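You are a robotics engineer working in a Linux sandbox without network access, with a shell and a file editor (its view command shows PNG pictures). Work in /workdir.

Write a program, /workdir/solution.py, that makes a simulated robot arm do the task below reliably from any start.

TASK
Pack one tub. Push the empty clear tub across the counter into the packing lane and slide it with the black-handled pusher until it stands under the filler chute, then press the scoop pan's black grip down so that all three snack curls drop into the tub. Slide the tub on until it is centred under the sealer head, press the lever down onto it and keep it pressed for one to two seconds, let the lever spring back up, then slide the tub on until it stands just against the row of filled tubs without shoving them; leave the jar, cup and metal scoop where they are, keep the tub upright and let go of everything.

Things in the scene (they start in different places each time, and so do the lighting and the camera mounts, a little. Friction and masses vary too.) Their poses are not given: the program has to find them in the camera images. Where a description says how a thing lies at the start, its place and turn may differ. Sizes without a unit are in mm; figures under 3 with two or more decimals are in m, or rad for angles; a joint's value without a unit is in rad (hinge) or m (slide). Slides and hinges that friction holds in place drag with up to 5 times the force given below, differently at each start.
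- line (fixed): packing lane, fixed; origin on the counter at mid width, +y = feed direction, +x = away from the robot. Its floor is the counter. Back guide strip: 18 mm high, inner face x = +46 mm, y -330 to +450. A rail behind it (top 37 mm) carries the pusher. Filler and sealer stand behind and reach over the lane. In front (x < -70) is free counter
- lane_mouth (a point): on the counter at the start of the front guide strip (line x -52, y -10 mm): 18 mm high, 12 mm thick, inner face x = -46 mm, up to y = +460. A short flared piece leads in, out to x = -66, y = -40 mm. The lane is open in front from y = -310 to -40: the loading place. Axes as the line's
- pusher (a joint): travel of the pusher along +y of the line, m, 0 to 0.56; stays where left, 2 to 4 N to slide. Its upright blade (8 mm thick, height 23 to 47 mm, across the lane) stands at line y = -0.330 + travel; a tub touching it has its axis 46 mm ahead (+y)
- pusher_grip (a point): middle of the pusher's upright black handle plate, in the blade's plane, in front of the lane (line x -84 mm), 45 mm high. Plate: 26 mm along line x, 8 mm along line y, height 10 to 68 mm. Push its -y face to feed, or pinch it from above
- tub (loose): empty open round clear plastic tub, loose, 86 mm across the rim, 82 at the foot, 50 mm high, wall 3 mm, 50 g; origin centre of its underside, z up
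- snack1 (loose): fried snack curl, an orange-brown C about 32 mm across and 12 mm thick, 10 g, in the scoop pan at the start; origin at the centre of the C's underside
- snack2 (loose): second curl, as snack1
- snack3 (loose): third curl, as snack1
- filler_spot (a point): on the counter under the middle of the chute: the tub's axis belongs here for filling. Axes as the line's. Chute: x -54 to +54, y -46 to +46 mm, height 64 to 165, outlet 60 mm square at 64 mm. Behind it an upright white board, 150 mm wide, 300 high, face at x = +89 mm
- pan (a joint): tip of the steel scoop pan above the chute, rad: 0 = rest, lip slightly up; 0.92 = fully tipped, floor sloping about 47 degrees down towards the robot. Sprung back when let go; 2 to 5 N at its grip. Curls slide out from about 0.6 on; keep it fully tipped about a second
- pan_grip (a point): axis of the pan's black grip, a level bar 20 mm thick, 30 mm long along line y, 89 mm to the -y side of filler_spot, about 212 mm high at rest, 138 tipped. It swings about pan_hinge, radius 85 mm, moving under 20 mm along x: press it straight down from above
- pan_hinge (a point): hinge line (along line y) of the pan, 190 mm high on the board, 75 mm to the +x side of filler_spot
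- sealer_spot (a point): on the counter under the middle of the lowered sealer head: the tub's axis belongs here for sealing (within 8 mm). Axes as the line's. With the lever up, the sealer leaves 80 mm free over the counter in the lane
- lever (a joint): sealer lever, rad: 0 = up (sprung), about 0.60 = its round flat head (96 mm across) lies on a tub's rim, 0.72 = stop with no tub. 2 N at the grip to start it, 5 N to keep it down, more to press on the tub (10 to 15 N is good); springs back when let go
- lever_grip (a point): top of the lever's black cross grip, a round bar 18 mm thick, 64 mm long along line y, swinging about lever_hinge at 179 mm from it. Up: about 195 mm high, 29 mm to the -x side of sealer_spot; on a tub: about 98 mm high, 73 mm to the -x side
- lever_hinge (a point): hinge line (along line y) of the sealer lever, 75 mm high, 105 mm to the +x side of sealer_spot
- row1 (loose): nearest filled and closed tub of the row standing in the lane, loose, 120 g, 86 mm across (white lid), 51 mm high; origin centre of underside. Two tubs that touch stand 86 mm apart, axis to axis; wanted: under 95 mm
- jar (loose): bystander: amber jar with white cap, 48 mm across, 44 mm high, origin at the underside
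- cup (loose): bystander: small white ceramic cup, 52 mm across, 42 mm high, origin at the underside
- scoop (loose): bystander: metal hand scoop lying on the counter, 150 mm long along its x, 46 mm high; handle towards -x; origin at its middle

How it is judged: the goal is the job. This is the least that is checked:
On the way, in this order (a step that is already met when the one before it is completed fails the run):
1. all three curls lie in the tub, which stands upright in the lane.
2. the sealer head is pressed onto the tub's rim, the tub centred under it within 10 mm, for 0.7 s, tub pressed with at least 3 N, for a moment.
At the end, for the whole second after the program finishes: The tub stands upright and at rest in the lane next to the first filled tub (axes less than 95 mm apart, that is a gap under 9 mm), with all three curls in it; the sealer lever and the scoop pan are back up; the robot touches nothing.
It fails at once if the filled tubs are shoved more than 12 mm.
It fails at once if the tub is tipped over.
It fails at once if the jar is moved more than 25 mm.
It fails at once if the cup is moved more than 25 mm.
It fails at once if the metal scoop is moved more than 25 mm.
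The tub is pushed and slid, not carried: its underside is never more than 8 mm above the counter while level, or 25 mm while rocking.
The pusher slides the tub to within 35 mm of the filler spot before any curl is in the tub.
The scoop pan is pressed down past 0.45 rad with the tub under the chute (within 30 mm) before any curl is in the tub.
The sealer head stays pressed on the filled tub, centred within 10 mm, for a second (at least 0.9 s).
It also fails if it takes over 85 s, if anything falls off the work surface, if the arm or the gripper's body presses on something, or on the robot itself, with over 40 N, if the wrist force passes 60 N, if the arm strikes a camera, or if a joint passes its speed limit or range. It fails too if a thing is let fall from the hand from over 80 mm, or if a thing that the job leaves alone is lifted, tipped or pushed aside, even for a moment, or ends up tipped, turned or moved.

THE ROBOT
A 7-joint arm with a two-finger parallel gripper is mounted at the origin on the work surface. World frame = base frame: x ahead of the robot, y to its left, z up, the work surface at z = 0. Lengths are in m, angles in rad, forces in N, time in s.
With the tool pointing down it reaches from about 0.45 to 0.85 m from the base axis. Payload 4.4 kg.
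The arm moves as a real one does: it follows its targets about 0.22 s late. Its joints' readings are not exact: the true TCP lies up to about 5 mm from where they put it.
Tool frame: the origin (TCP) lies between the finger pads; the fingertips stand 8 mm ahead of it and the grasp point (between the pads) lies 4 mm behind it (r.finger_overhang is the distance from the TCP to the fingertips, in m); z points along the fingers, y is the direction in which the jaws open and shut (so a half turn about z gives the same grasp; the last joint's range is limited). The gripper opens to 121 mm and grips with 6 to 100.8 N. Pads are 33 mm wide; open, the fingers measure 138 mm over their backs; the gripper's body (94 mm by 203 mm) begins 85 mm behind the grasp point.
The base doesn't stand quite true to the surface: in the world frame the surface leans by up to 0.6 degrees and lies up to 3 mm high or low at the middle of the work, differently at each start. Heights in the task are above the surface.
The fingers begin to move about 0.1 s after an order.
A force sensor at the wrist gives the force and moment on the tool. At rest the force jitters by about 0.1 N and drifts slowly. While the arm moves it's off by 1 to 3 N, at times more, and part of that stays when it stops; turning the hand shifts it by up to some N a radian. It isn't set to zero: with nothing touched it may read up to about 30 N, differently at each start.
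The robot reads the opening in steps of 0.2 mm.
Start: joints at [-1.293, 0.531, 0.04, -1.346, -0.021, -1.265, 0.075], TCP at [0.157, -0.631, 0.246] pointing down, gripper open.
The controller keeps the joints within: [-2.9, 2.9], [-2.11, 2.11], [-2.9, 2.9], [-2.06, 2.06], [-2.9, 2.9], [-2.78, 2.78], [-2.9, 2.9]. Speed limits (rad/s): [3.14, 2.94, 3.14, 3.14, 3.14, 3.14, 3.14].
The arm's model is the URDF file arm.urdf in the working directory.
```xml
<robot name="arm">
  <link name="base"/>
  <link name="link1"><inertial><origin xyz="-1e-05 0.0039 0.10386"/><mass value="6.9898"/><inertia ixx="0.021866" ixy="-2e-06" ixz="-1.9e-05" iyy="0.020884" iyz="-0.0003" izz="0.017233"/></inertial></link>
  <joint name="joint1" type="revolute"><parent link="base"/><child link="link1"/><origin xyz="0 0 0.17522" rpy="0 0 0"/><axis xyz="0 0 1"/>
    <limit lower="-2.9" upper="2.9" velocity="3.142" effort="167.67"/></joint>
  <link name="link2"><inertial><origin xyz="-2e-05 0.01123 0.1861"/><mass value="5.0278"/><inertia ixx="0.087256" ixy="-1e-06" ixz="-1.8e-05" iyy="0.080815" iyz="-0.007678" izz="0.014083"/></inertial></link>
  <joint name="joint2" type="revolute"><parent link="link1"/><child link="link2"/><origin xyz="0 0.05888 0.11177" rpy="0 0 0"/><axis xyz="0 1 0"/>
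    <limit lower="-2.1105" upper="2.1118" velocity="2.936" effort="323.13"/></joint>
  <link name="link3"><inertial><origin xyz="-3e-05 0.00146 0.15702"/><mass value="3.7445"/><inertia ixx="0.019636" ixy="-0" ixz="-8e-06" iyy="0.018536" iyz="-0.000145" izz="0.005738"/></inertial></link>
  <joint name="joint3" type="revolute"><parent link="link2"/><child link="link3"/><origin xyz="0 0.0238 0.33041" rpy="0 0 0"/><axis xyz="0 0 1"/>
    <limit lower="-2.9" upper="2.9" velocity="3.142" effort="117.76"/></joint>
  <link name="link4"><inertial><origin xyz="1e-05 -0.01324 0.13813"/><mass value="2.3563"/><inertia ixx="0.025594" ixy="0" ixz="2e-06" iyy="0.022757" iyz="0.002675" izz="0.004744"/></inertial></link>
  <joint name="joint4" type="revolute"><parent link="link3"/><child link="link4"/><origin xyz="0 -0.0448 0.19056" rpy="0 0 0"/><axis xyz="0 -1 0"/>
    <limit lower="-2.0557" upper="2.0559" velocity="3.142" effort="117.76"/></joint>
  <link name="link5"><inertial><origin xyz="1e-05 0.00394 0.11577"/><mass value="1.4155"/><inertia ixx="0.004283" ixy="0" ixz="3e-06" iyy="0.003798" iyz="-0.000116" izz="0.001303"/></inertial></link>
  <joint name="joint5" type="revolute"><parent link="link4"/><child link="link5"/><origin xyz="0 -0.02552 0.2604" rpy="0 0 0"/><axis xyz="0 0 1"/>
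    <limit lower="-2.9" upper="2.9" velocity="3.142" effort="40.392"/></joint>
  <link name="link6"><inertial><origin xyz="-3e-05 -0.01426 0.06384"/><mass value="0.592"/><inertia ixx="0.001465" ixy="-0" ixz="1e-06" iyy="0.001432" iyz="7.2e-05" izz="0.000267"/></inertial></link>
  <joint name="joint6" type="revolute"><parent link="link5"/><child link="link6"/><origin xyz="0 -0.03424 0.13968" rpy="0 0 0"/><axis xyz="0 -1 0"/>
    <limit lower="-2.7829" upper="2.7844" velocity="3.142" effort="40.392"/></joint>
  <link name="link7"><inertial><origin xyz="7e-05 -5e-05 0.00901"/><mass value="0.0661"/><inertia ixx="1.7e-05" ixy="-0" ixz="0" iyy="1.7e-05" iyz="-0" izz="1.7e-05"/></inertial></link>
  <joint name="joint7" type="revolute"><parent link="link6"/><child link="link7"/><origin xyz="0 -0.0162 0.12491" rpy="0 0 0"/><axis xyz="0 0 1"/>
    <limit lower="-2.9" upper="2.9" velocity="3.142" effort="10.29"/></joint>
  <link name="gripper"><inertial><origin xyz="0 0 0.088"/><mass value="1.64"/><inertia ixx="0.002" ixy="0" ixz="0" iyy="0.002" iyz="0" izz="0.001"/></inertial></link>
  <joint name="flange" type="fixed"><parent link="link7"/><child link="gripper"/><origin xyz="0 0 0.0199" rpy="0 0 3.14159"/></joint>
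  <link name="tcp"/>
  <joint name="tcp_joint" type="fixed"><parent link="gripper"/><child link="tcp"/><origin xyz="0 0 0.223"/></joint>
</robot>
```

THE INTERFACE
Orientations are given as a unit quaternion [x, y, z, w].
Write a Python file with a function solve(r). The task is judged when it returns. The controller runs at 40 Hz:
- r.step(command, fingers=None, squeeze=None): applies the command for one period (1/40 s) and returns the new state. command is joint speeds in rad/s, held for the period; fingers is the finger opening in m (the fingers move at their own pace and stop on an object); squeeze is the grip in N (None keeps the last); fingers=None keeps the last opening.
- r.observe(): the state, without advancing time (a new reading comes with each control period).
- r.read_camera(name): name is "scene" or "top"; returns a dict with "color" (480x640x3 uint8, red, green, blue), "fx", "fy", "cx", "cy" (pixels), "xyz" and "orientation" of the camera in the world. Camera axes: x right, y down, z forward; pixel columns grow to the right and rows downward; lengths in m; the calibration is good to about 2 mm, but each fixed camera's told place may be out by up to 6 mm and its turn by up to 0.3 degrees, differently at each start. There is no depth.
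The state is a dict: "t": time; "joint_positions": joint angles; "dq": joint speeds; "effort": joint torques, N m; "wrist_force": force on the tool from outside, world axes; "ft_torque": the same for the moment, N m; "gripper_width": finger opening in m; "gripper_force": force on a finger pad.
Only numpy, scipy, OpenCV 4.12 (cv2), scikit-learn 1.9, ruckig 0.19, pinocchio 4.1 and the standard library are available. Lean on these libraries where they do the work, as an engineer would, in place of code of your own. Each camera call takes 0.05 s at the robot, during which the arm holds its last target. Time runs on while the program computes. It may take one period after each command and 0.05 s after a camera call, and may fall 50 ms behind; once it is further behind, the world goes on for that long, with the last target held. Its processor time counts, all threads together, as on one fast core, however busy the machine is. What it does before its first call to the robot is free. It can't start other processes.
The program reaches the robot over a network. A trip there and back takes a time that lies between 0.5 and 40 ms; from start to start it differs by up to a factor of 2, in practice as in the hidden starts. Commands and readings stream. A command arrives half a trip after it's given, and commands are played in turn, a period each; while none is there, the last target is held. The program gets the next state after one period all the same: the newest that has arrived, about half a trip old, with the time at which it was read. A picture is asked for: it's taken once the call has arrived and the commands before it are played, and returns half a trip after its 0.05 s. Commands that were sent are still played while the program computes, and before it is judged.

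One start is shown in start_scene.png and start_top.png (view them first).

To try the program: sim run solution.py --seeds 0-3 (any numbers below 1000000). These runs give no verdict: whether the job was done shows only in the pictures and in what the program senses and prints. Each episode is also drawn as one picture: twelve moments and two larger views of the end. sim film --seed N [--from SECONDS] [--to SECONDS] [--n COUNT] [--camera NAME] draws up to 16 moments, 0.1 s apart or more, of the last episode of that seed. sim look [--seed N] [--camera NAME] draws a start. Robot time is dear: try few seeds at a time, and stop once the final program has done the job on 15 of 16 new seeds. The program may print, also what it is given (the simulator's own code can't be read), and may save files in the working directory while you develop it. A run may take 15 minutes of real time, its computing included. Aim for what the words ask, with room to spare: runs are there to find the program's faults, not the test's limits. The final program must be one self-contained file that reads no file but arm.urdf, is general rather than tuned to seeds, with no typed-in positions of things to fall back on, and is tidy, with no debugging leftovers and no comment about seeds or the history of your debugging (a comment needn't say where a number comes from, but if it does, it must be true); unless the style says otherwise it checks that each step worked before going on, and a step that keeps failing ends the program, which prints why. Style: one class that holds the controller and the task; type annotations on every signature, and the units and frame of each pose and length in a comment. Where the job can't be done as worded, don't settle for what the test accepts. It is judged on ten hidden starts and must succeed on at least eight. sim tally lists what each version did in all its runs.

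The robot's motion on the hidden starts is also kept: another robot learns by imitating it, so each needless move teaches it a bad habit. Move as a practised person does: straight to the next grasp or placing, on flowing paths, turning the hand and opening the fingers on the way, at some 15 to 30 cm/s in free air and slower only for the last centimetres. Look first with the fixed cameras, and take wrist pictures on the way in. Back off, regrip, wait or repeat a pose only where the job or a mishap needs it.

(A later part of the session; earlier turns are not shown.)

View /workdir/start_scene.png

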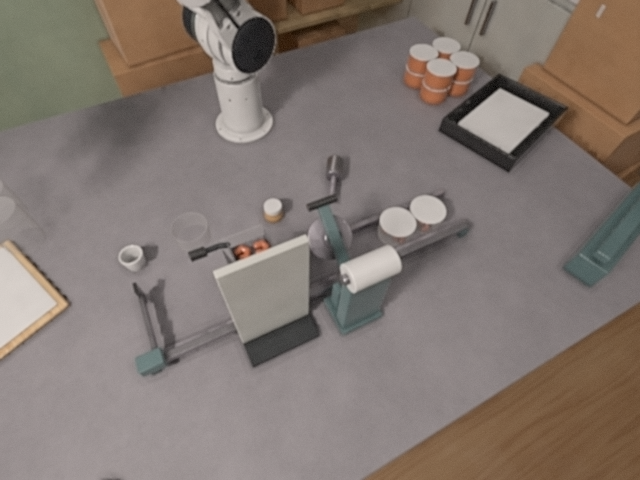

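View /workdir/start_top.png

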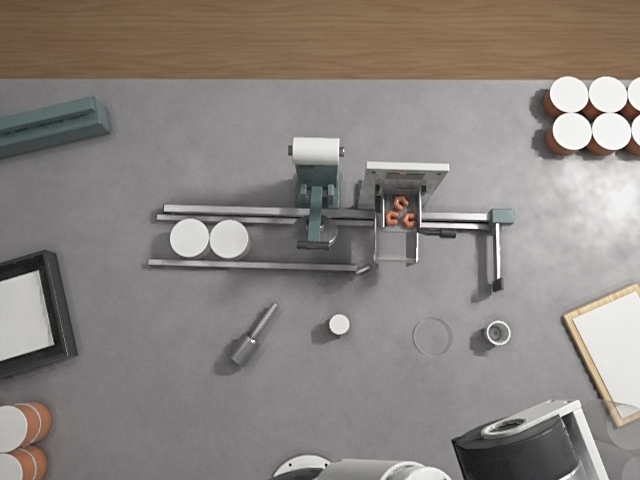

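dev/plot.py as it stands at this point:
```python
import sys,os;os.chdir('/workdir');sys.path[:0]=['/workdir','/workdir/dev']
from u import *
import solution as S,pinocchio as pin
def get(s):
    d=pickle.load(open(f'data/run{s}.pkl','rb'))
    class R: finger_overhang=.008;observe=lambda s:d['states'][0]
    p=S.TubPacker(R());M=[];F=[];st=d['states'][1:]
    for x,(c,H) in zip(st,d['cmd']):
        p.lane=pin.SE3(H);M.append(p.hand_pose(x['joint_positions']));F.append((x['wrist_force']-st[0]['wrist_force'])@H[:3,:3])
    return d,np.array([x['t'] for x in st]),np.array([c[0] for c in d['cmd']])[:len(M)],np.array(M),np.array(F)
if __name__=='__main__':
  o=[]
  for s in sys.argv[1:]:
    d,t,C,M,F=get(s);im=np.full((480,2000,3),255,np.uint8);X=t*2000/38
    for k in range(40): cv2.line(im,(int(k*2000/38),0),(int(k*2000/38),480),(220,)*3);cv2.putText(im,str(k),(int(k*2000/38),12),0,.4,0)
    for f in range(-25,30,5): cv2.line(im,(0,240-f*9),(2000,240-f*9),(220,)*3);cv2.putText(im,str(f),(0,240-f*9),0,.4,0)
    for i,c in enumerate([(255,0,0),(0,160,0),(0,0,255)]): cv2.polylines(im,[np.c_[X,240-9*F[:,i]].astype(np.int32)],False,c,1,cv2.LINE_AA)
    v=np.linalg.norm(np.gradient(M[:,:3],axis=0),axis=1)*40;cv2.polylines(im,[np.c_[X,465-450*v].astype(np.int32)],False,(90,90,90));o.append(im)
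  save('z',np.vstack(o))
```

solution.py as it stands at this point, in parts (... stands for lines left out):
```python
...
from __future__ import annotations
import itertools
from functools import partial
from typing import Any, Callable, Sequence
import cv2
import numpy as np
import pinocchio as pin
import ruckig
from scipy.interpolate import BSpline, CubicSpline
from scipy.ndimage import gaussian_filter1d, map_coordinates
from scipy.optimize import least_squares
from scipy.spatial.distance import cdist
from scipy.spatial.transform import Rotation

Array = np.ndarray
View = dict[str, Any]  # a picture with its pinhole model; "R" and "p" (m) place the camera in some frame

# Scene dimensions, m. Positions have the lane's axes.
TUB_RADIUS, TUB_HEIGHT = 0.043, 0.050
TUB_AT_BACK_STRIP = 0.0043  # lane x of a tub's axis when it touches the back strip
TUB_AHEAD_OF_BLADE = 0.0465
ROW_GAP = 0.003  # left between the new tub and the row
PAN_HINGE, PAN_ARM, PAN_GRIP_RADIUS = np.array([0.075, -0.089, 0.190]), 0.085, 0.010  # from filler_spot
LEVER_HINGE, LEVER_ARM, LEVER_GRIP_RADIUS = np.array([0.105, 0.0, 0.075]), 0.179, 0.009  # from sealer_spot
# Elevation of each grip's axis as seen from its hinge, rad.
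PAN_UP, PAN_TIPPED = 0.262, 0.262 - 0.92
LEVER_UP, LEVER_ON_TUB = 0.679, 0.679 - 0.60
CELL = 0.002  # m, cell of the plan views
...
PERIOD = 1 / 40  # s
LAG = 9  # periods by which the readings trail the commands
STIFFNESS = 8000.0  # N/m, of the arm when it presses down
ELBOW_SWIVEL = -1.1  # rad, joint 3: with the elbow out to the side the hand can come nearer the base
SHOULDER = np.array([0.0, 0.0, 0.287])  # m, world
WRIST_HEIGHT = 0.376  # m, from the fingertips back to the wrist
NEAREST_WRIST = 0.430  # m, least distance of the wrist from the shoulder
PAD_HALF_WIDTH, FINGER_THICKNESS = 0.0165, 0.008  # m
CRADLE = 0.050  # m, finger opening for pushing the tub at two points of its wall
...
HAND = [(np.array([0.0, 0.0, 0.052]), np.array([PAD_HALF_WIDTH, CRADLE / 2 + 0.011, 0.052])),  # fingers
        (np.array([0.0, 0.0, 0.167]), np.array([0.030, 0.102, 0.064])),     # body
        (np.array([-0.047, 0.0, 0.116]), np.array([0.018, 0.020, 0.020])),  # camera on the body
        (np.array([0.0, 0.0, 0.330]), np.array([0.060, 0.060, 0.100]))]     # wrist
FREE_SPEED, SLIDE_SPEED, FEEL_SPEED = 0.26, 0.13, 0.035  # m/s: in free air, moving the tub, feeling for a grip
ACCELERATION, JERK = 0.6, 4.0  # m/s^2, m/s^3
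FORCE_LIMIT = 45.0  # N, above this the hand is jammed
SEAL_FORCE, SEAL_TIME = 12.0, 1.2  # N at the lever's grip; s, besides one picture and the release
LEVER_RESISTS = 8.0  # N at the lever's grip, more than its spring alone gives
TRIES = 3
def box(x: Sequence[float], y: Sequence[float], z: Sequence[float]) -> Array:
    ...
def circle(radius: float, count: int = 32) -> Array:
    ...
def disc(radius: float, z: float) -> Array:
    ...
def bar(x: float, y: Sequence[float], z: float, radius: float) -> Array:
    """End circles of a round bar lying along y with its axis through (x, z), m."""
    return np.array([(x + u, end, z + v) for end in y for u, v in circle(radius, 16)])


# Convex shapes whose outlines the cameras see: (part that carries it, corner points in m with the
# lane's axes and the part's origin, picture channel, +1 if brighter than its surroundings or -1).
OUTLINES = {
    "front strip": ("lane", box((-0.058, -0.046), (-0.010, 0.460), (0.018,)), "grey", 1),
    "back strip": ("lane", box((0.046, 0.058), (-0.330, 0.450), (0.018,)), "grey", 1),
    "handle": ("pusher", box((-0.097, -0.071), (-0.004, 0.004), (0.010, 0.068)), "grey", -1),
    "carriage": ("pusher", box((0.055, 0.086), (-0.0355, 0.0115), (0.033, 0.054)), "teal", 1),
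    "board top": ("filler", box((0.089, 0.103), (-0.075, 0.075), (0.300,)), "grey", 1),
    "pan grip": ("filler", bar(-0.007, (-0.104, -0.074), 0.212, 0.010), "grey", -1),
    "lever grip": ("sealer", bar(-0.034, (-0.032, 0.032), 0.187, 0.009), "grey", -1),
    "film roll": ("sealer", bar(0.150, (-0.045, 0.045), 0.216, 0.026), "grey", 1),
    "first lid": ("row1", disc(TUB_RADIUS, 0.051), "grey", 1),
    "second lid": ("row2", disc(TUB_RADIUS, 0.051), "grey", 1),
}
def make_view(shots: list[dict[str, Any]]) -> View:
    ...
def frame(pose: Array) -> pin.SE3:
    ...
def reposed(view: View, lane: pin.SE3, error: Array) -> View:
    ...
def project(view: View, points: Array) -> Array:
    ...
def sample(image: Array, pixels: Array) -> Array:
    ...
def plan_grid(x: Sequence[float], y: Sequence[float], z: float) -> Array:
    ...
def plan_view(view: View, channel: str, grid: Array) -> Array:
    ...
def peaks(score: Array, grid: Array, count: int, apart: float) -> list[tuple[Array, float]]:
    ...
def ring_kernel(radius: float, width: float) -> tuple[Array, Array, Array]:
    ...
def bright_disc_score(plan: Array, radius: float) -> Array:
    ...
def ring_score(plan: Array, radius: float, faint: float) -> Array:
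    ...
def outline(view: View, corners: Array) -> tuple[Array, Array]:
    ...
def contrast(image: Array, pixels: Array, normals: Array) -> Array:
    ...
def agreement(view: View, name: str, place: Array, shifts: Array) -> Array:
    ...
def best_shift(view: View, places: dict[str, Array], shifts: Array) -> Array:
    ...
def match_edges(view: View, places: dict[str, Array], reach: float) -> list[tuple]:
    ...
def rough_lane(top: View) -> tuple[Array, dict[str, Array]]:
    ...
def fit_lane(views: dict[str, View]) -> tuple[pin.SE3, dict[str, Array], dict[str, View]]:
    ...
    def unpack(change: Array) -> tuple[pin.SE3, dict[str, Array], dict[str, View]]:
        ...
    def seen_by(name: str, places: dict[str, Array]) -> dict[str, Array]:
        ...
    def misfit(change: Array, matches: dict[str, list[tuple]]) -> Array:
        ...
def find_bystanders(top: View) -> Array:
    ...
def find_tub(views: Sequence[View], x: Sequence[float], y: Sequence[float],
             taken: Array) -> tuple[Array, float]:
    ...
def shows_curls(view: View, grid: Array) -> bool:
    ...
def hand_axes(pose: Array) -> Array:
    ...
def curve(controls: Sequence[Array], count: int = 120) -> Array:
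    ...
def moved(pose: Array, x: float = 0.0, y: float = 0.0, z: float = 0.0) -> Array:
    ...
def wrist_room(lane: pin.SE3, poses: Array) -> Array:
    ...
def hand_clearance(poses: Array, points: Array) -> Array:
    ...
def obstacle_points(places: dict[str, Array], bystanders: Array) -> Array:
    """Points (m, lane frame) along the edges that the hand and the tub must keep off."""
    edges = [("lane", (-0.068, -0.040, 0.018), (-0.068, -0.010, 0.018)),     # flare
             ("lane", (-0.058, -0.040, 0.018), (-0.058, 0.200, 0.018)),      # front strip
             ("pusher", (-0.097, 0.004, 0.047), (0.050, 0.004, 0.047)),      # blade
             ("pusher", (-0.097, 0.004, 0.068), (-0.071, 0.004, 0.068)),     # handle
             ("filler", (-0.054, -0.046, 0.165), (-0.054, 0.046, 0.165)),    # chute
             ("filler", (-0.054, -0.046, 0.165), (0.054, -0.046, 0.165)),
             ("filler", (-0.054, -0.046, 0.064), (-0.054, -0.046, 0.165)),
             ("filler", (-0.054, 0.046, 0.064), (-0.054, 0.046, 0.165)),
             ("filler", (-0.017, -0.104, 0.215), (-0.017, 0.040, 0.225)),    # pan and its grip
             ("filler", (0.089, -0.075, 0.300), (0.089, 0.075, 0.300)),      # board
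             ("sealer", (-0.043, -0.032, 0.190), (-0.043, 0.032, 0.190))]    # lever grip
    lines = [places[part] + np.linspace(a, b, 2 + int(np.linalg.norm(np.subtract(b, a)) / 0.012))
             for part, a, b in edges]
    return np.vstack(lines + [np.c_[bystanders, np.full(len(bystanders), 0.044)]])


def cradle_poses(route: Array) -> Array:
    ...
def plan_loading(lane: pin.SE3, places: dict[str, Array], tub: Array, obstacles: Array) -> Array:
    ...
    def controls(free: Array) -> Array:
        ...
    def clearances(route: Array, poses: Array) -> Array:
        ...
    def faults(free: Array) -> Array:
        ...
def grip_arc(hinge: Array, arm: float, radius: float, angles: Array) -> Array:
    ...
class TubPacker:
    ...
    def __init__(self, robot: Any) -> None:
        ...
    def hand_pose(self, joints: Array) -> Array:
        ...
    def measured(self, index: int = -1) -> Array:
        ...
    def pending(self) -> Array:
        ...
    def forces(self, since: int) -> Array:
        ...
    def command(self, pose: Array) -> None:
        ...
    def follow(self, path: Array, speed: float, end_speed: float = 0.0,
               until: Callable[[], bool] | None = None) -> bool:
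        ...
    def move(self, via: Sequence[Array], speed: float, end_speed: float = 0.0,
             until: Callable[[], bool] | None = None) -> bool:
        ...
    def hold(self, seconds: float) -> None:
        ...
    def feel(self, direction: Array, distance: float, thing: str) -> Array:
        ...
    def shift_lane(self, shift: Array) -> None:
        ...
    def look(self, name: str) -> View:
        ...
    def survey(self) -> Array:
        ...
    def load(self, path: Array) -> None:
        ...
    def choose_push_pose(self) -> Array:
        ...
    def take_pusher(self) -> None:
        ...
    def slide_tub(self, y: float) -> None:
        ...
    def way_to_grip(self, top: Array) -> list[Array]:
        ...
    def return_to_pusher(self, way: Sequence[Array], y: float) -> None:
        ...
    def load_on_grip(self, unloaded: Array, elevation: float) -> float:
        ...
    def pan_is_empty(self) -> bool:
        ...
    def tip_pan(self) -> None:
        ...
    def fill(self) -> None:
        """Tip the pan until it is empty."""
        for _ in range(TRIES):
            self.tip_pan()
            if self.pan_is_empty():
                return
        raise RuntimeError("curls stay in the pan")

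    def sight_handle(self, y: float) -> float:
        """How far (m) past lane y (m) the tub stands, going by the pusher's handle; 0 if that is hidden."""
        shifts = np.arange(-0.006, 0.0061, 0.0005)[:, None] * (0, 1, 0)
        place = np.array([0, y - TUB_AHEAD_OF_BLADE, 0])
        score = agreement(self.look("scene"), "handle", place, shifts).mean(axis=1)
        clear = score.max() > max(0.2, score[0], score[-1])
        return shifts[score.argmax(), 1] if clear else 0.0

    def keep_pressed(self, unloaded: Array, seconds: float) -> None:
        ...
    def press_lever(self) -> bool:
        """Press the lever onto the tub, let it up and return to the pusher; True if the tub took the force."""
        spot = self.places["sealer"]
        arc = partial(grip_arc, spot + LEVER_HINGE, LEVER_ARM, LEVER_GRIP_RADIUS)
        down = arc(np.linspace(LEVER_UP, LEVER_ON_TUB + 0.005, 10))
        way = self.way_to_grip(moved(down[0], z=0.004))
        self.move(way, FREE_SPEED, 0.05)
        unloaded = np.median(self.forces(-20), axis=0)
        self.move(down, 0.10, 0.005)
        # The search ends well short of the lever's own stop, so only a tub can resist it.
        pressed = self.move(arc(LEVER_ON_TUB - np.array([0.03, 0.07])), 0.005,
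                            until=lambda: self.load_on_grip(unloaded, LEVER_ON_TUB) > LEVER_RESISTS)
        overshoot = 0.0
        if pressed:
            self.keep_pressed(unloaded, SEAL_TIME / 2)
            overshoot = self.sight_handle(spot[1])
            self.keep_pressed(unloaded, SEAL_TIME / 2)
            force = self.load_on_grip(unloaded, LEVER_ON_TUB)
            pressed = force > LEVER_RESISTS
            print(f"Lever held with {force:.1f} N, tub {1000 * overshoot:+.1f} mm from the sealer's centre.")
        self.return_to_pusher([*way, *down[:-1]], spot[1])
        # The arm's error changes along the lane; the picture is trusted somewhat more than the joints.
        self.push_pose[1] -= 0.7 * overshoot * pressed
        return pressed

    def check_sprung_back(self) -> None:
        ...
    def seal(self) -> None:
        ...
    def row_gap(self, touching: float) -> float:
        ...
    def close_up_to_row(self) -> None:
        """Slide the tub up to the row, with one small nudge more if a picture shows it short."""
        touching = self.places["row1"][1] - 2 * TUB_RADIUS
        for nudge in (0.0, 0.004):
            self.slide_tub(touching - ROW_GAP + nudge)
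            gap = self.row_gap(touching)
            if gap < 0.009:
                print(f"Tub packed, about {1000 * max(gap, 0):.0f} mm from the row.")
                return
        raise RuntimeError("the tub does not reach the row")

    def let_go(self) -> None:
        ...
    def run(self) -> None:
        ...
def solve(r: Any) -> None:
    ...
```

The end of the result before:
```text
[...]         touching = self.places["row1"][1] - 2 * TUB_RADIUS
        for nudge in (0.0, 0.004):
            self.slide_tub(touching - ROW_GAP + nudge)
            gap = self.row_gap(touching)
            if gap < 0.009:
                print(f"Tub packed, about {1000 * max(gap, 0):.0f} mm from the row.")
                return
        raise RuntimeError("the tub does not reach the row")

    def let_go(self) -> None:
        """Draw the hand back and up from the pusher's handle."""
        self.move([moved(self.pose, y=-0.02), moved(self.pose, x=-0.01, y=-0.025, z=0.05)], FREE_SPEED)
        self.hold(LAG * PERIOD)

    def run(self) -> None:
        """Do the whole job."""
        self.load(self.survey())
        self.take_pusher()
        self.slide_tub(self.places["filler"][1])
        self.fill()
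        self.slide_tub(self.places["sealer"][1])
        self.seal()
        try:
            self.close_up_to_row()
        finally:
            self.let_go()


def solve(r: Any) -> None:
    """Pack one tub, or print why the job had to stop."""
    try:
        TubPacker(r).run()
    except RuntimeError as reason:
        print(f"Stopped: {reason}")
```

```bash
cd /workdir; python3 - <<'E'
def rep(a,b):
    global s
    assert a in s,a
    s=s.replace(a,b)
s=open('dev/part2.py').read()
rep("def sight_handle(self, y: float) -> float:","def sight_handle(self, y: float) -> float | None:")
rep("handle; 0 if that is hidden.","handle; None if not seen.");rep("if clear else 0.0","if clear else None")
rep("        overshoot = 0.0\n","        overshoot = None\n")
rep("""            print(f"Lever held with {force:.1f} N, tub {1000 * overshoot:+.1f} mm from the sealer's centre.")
""","""            print(f"Lever held with {force:.1f} N.")
""")
rep("""        # The arm's error changes along the lane; the picture is trusted somewhat more than the joints.
        self.push_pose[1] -= 0.7 * overshoot * pressed
""","""        if pressed and overshoot is not None:
            print(f"Pusher seen {1000 * overshoot:+.1f} mm from its place for sealing.")
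            # The arm's error changes along the lane; the picture is trusted somewhat more than the joints.
            self.push_pose[1] -= 0.7 * overshoot
""")
rep("Tub packed, about","Filled tub seen about")
open('dev/part2.py','w').write(s)
s=open('dev/part1.py').read()
rep("TUB_AHEAD_OF_BLADE = 0.0465","TUB_AHEAD_OF_BLADE = 0.0465  # from the middle of the blade to the axis of a tub touching it")
rep("TRIES = 3","TRIES = 3  # at emptying the pan and at sealing")
open('dev/part1.py','w').write(s)
E
cat dev/part1.py dev/part2.py > solution.py;export OMP_NUM_THREADS=1 OPENBLAS_NUM_THREADS=1; python3 dev/mock.py | grep '^(' | sed -n '21,60p' | cut -c1-190; cd dev; python3 -c "
from plot import *
for s in range(14,24):
    d=pickle.load(open(f'data/run{s}.pkl','rb'));v=d['looks'][2][2]
    print(s,[[round(S.agreement(w,g,d['places'][S.OUTLINES[g][0]],np.zeros((1,3))).mean().item(),2) for w in(v,d['views']['scene'])] for g in('pan grip','lever grip')])
"
```

```text
(20, None) 31.8s q4 -2.044 q7 2.0 v 1.23 a 10.5 load[14 13] take[29 25] slid[20 20] fill[20 23] seal[29 20] clos[35 20] let_[21 37] 
(21, None) 31.7s q4 -2.018 q7 1.8 v 1.02 a 10.5 load[24 19] take[30 17] slid[20 20] fill[20 23] seal[29 20] clos[25 20] let_[21 37] 
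(22, None) 28.6s q4 -1.953 q7 2.4 v 1.53 a 9.3 load[28 20] take[29 18] slid[20 20] fill[20 23] seal[22 19] clos[30 20] let_[21 38] 
(23, None) 31.5s q4 -2.021 q7 1.8 v 1.01 a 10.5 load[22 18] take[30 17] slid[20 20] fill[20 23] seal[29 20] clos[39 20] let_[21 38] 
(24, None) 29.0s q4 -1.964 q7 2.2 v 1.12 a 10.0 load[28 20] take[28 18] slid[20 20] fill[20 23] seal[29 20] clos[35 20] let_[21 38] 
(25, None) 28.6s q4 -1.839 q7 2.2 v 1.37 a 10.3 load[28 20] take[30 18] slid[20 20] fill[20 23] seal[29 20] clos[37 20] let_[21 38] 
(26, None) 31.4s q4 -2.009 q7 1.9 v 1.06 a 10.5 load[21 16] take[30 18] slid[20 20] fill[20 23] seal[29 20] clos[40 20] let_[21 38] 
(27, None) 29.3s q4 -1.997 q7 1.4 v 1.01 a 10.7 load[27 20] take[28 18] slid[20 20] fill[20 23] seal[29 20] clos[39 20] let_[21 38] 
(28, None) 28.6s q4 -1.869 q7 2.1 v 1.24 a 10.2 load[28 20] take[30 18] slid[20 20] fill[20 23] seal[29 20] clos[37 20] let_[21 37] 
(29, None) 31.6s q4 -1.957 q7 2.0 v 1.09 a 10.2 load[19 17] take[28 18] slid[20 20] fill[20 23] seal[29 20] clos[37 20] let_[21 37] 
(30, None) 29.0s q4 -1.992 q7 1.5 v 1.04 a 10.5 load[28 21] take[28 23] slid[20 20] fill[20 23] seal[29 20] clos[26 20] let_[21 37] 
(31, None) 31.6s q4 -1.997 q7 2.0 v 1.18 a 10.9 load[18 15] take[28 22] slid[20 20] fill[20 23] seal[29 20] clos[26 20] let_[21 37] 
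(32, None) 31.3s q4 -1.957 q7 1.9 v 1.02 a 10.7 load[23 19] take[30 18] slid[20 20] fill[20 23] seal[29 20] clos[16 20] let_[16 38] 
(33, None) 31.3s q4 -1.959 q7 2.1 v 1.15 a 10.6 load[19 16] take[27 22] slid[20 20] fill[20 23] seal[29 20] clos[37 20] let_[21 38] 
(34, None) 28.6s q4 -1.978 q7 2.2 v 1.33 a 9.3 load[28 20] take[28 18] slid[20 20] fill[20 23] seal[29 20] clos[37 20] let_[21 37] 
(35, None) 28.9s q4 -1.990 q7 2.1 v 1.12 a 8.3 load[27 19] take[28 18] slid[20 15] fill[20 17] seal[28 15] clos[29 15] let_[21 31] 
(36, None) 28.4s q4 -1.891 q7 2.2 v 1.44 a 9.9 load[28 20] take[28 18] slid[20 20] fill[20 23] seal[29 20] clos[37 20] let_[21 38] 
(37, None) 28.5s q4 -1.902 q7 2.4 v 1.45 a 9.7 load[28 20] take[30 18] slid[20 20] fill[20 23] seal[29 20] clos[39 20] let_[21 38] 
(38, None) 28.7s q4 -1.973 q7 2.3 v 1.50 a 9.1 load[27 19] take[28 17] slid[20 20] fill[20 23] seal[29 20] clos[39 20] let_[21 38] 
(39, None) 28.9s q4 -1.941 q7 2.3 v 1.12 a 10.1 load[28 20] take[28 18] slid[20 20] fill[20 23] seal[28 20] clos[28 20] let_[21 37] 
(40, None) 28.5s q4 -1.804 q7 2.0 v 1.23 a 10.7 load[28 20] take[29 18] slid[20 20] fill[20 23] seal[27 20] clos[35 20] let_[21 37] 
(41, None) 31.4s q4 -1.953 q7 2.1 v 1.09 a 10.0 load[22 18] take[28 18] slid[20 20] fill[20 23] seal[29 20] clos[29 20] let_[21 37] 
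(42, None) 31.3s q4 -1.993 q7 1.8 v 1.02 a 11.1 load[26 19] take[30 17] slid[20 20] fill[20 23] seal[26 20] clos[33 20] let_[21 37] 
(43, None) 28.3s q4 -1.969 q7 2.3 v 1.63 a 8.8 load[28 20] take[30 18] slid[20 20] fill[20 23] seal[29 20] clos[40 20] let_[21 37] 
(44, None) 28.8s q4 -1.898 q7 2.2 v 1.14 a 9.9 load[28 20] take[29 19] slid[20 20] fill[20 23] seal[29 20] clos[39 20] let_[21 37] 
(45, None) 28.9s q4 -1.856 q7 2.1 v 1.01 a 10.7 load[28 20] take[28 18] slid[20 20] fill[20 23] seal[24 20] clos[33 20] let_[21 38] 
(46, None) 28.6s q4 -1.973 q7 2.3 v 1.36 a 8.9 load[28 20] take[30 18] slid[20 18] fill[20 20] seal[28 18] clos[39 18] let_[21 35] 
(47, None) 29.2s q4 -1.988 q7 1.5 v 1.05 a 11.3 load[27 20] take[28 20] slid[20 20] fill[20 23] seal[29 20] clos[30 20] let_[21 37] 
(48, None) 28.6s q4 -1.863 q7 2.1 v 1.27 a 10.1 load[27 20] take[29 19] slid[20 20] fill[20 23] seal[29 20] clos[39 20] let_[21 37] 
(49, None) 31.6s q4 -1.999 q7 2.1 v 1.23 a 10.5 load[14 14] take[27 24] slid[20 20] fill[20 23] seal[29 20] clos[37 20] let_[21 38] 
(50, None) 28.8s q4 -1.982 q7 1.7 v 1.13 a 8.5 load[27 20] take[29 20] slid[20 17] fill[20 19] seal[28 17] clos[19 17] let_[19 34] 
(51, None) 28.9s q4 -1.970 q7 2.0 v 1.05 a 10.5 load[28 20] take[30 18] slid[20 20] fill[20 23] seal[29 20] clos[17 20] let_[16 37] 
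(52, None) 28.3s q4 -1.875 q7 2.0 v 1.25 a 10.2 load[28 20] take[29 18] slid[20 20] fill[20 23] seal[29 20] clos[39 20] let_[21 37] 
(53, None) 29.1s q4 -1.992 q7 1.5 v 1.09 a 9.9 load[28 20] take[28 23] slid[20 20] fill[20 23] seal[26 20] clos[35 20] let_[21 37] 
(54, None) 28.7s q4 -1.992 q7 1.7 v 1.08 a 8.4 load[27 20] take[27 21] slid[19 12] fill[20 13] seal[28 12] clos[31 12] let_[21 26] 
(55, None) 29.1s q4 -1.990 q7 1.4 v 1.03 a 11.1 load[27 20] take[28 21] slid[20 20] fill[20 23] seal[29 20] clos[38 20] let_[21 37] 
(56, None) 28.9s q4 -1.803 q7 2.1 v 1.08 a 10.7 load[28 20] take[30 18] slid[20 20] fill[20 23] seal[29 20] clos[28 20] let_[21 37] 
(57, None) 28.9s q4 -1.989 q7 2.0 v 1.18 a 9.2 load[27 20] take[28 18] slid[20 20] fill[20 23] seal[29 20] clos[25 20] let_[21 37] 
(58, None) 28.8s q4 -1.963 q7 2.2 v 1.19 a 9.8 load[28 20] take[29 18] slid[20 20] fill[20 23] seal[29 20] clos[37 20] let_[21 38] 
(59, None) 29.4s q4 -1.998 q7 1.8 v 1.04 a 10.3 load[28 19] take[28 18] slid[20 20] fill[20 23] seal[29 20] clos[37 20] let_[21 38] 
14 [[0.77, 0.58], [0.84, 0.75]]
15 [[0.7, 0.63], [0.82, 0.71]]
16 [[0.8, 0.82], [0.87, 0.86]]
17 [[0.74, 0.74], [0.55, 0.82]]
18 [[0.73, 0.42], [0.82, 0.76]]
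19 [[0.72, 0.74], [0.7, 0.82]]
20 [[0.7, 0.7], [0.65, 0.77]]
21 [[0.77, 0.78], [0.57, 0.81]]
22 [[0.04, 0.02], [0.54, 0.6]]
23 [[0.73, 0.74], [0.55, 0.8]]
```

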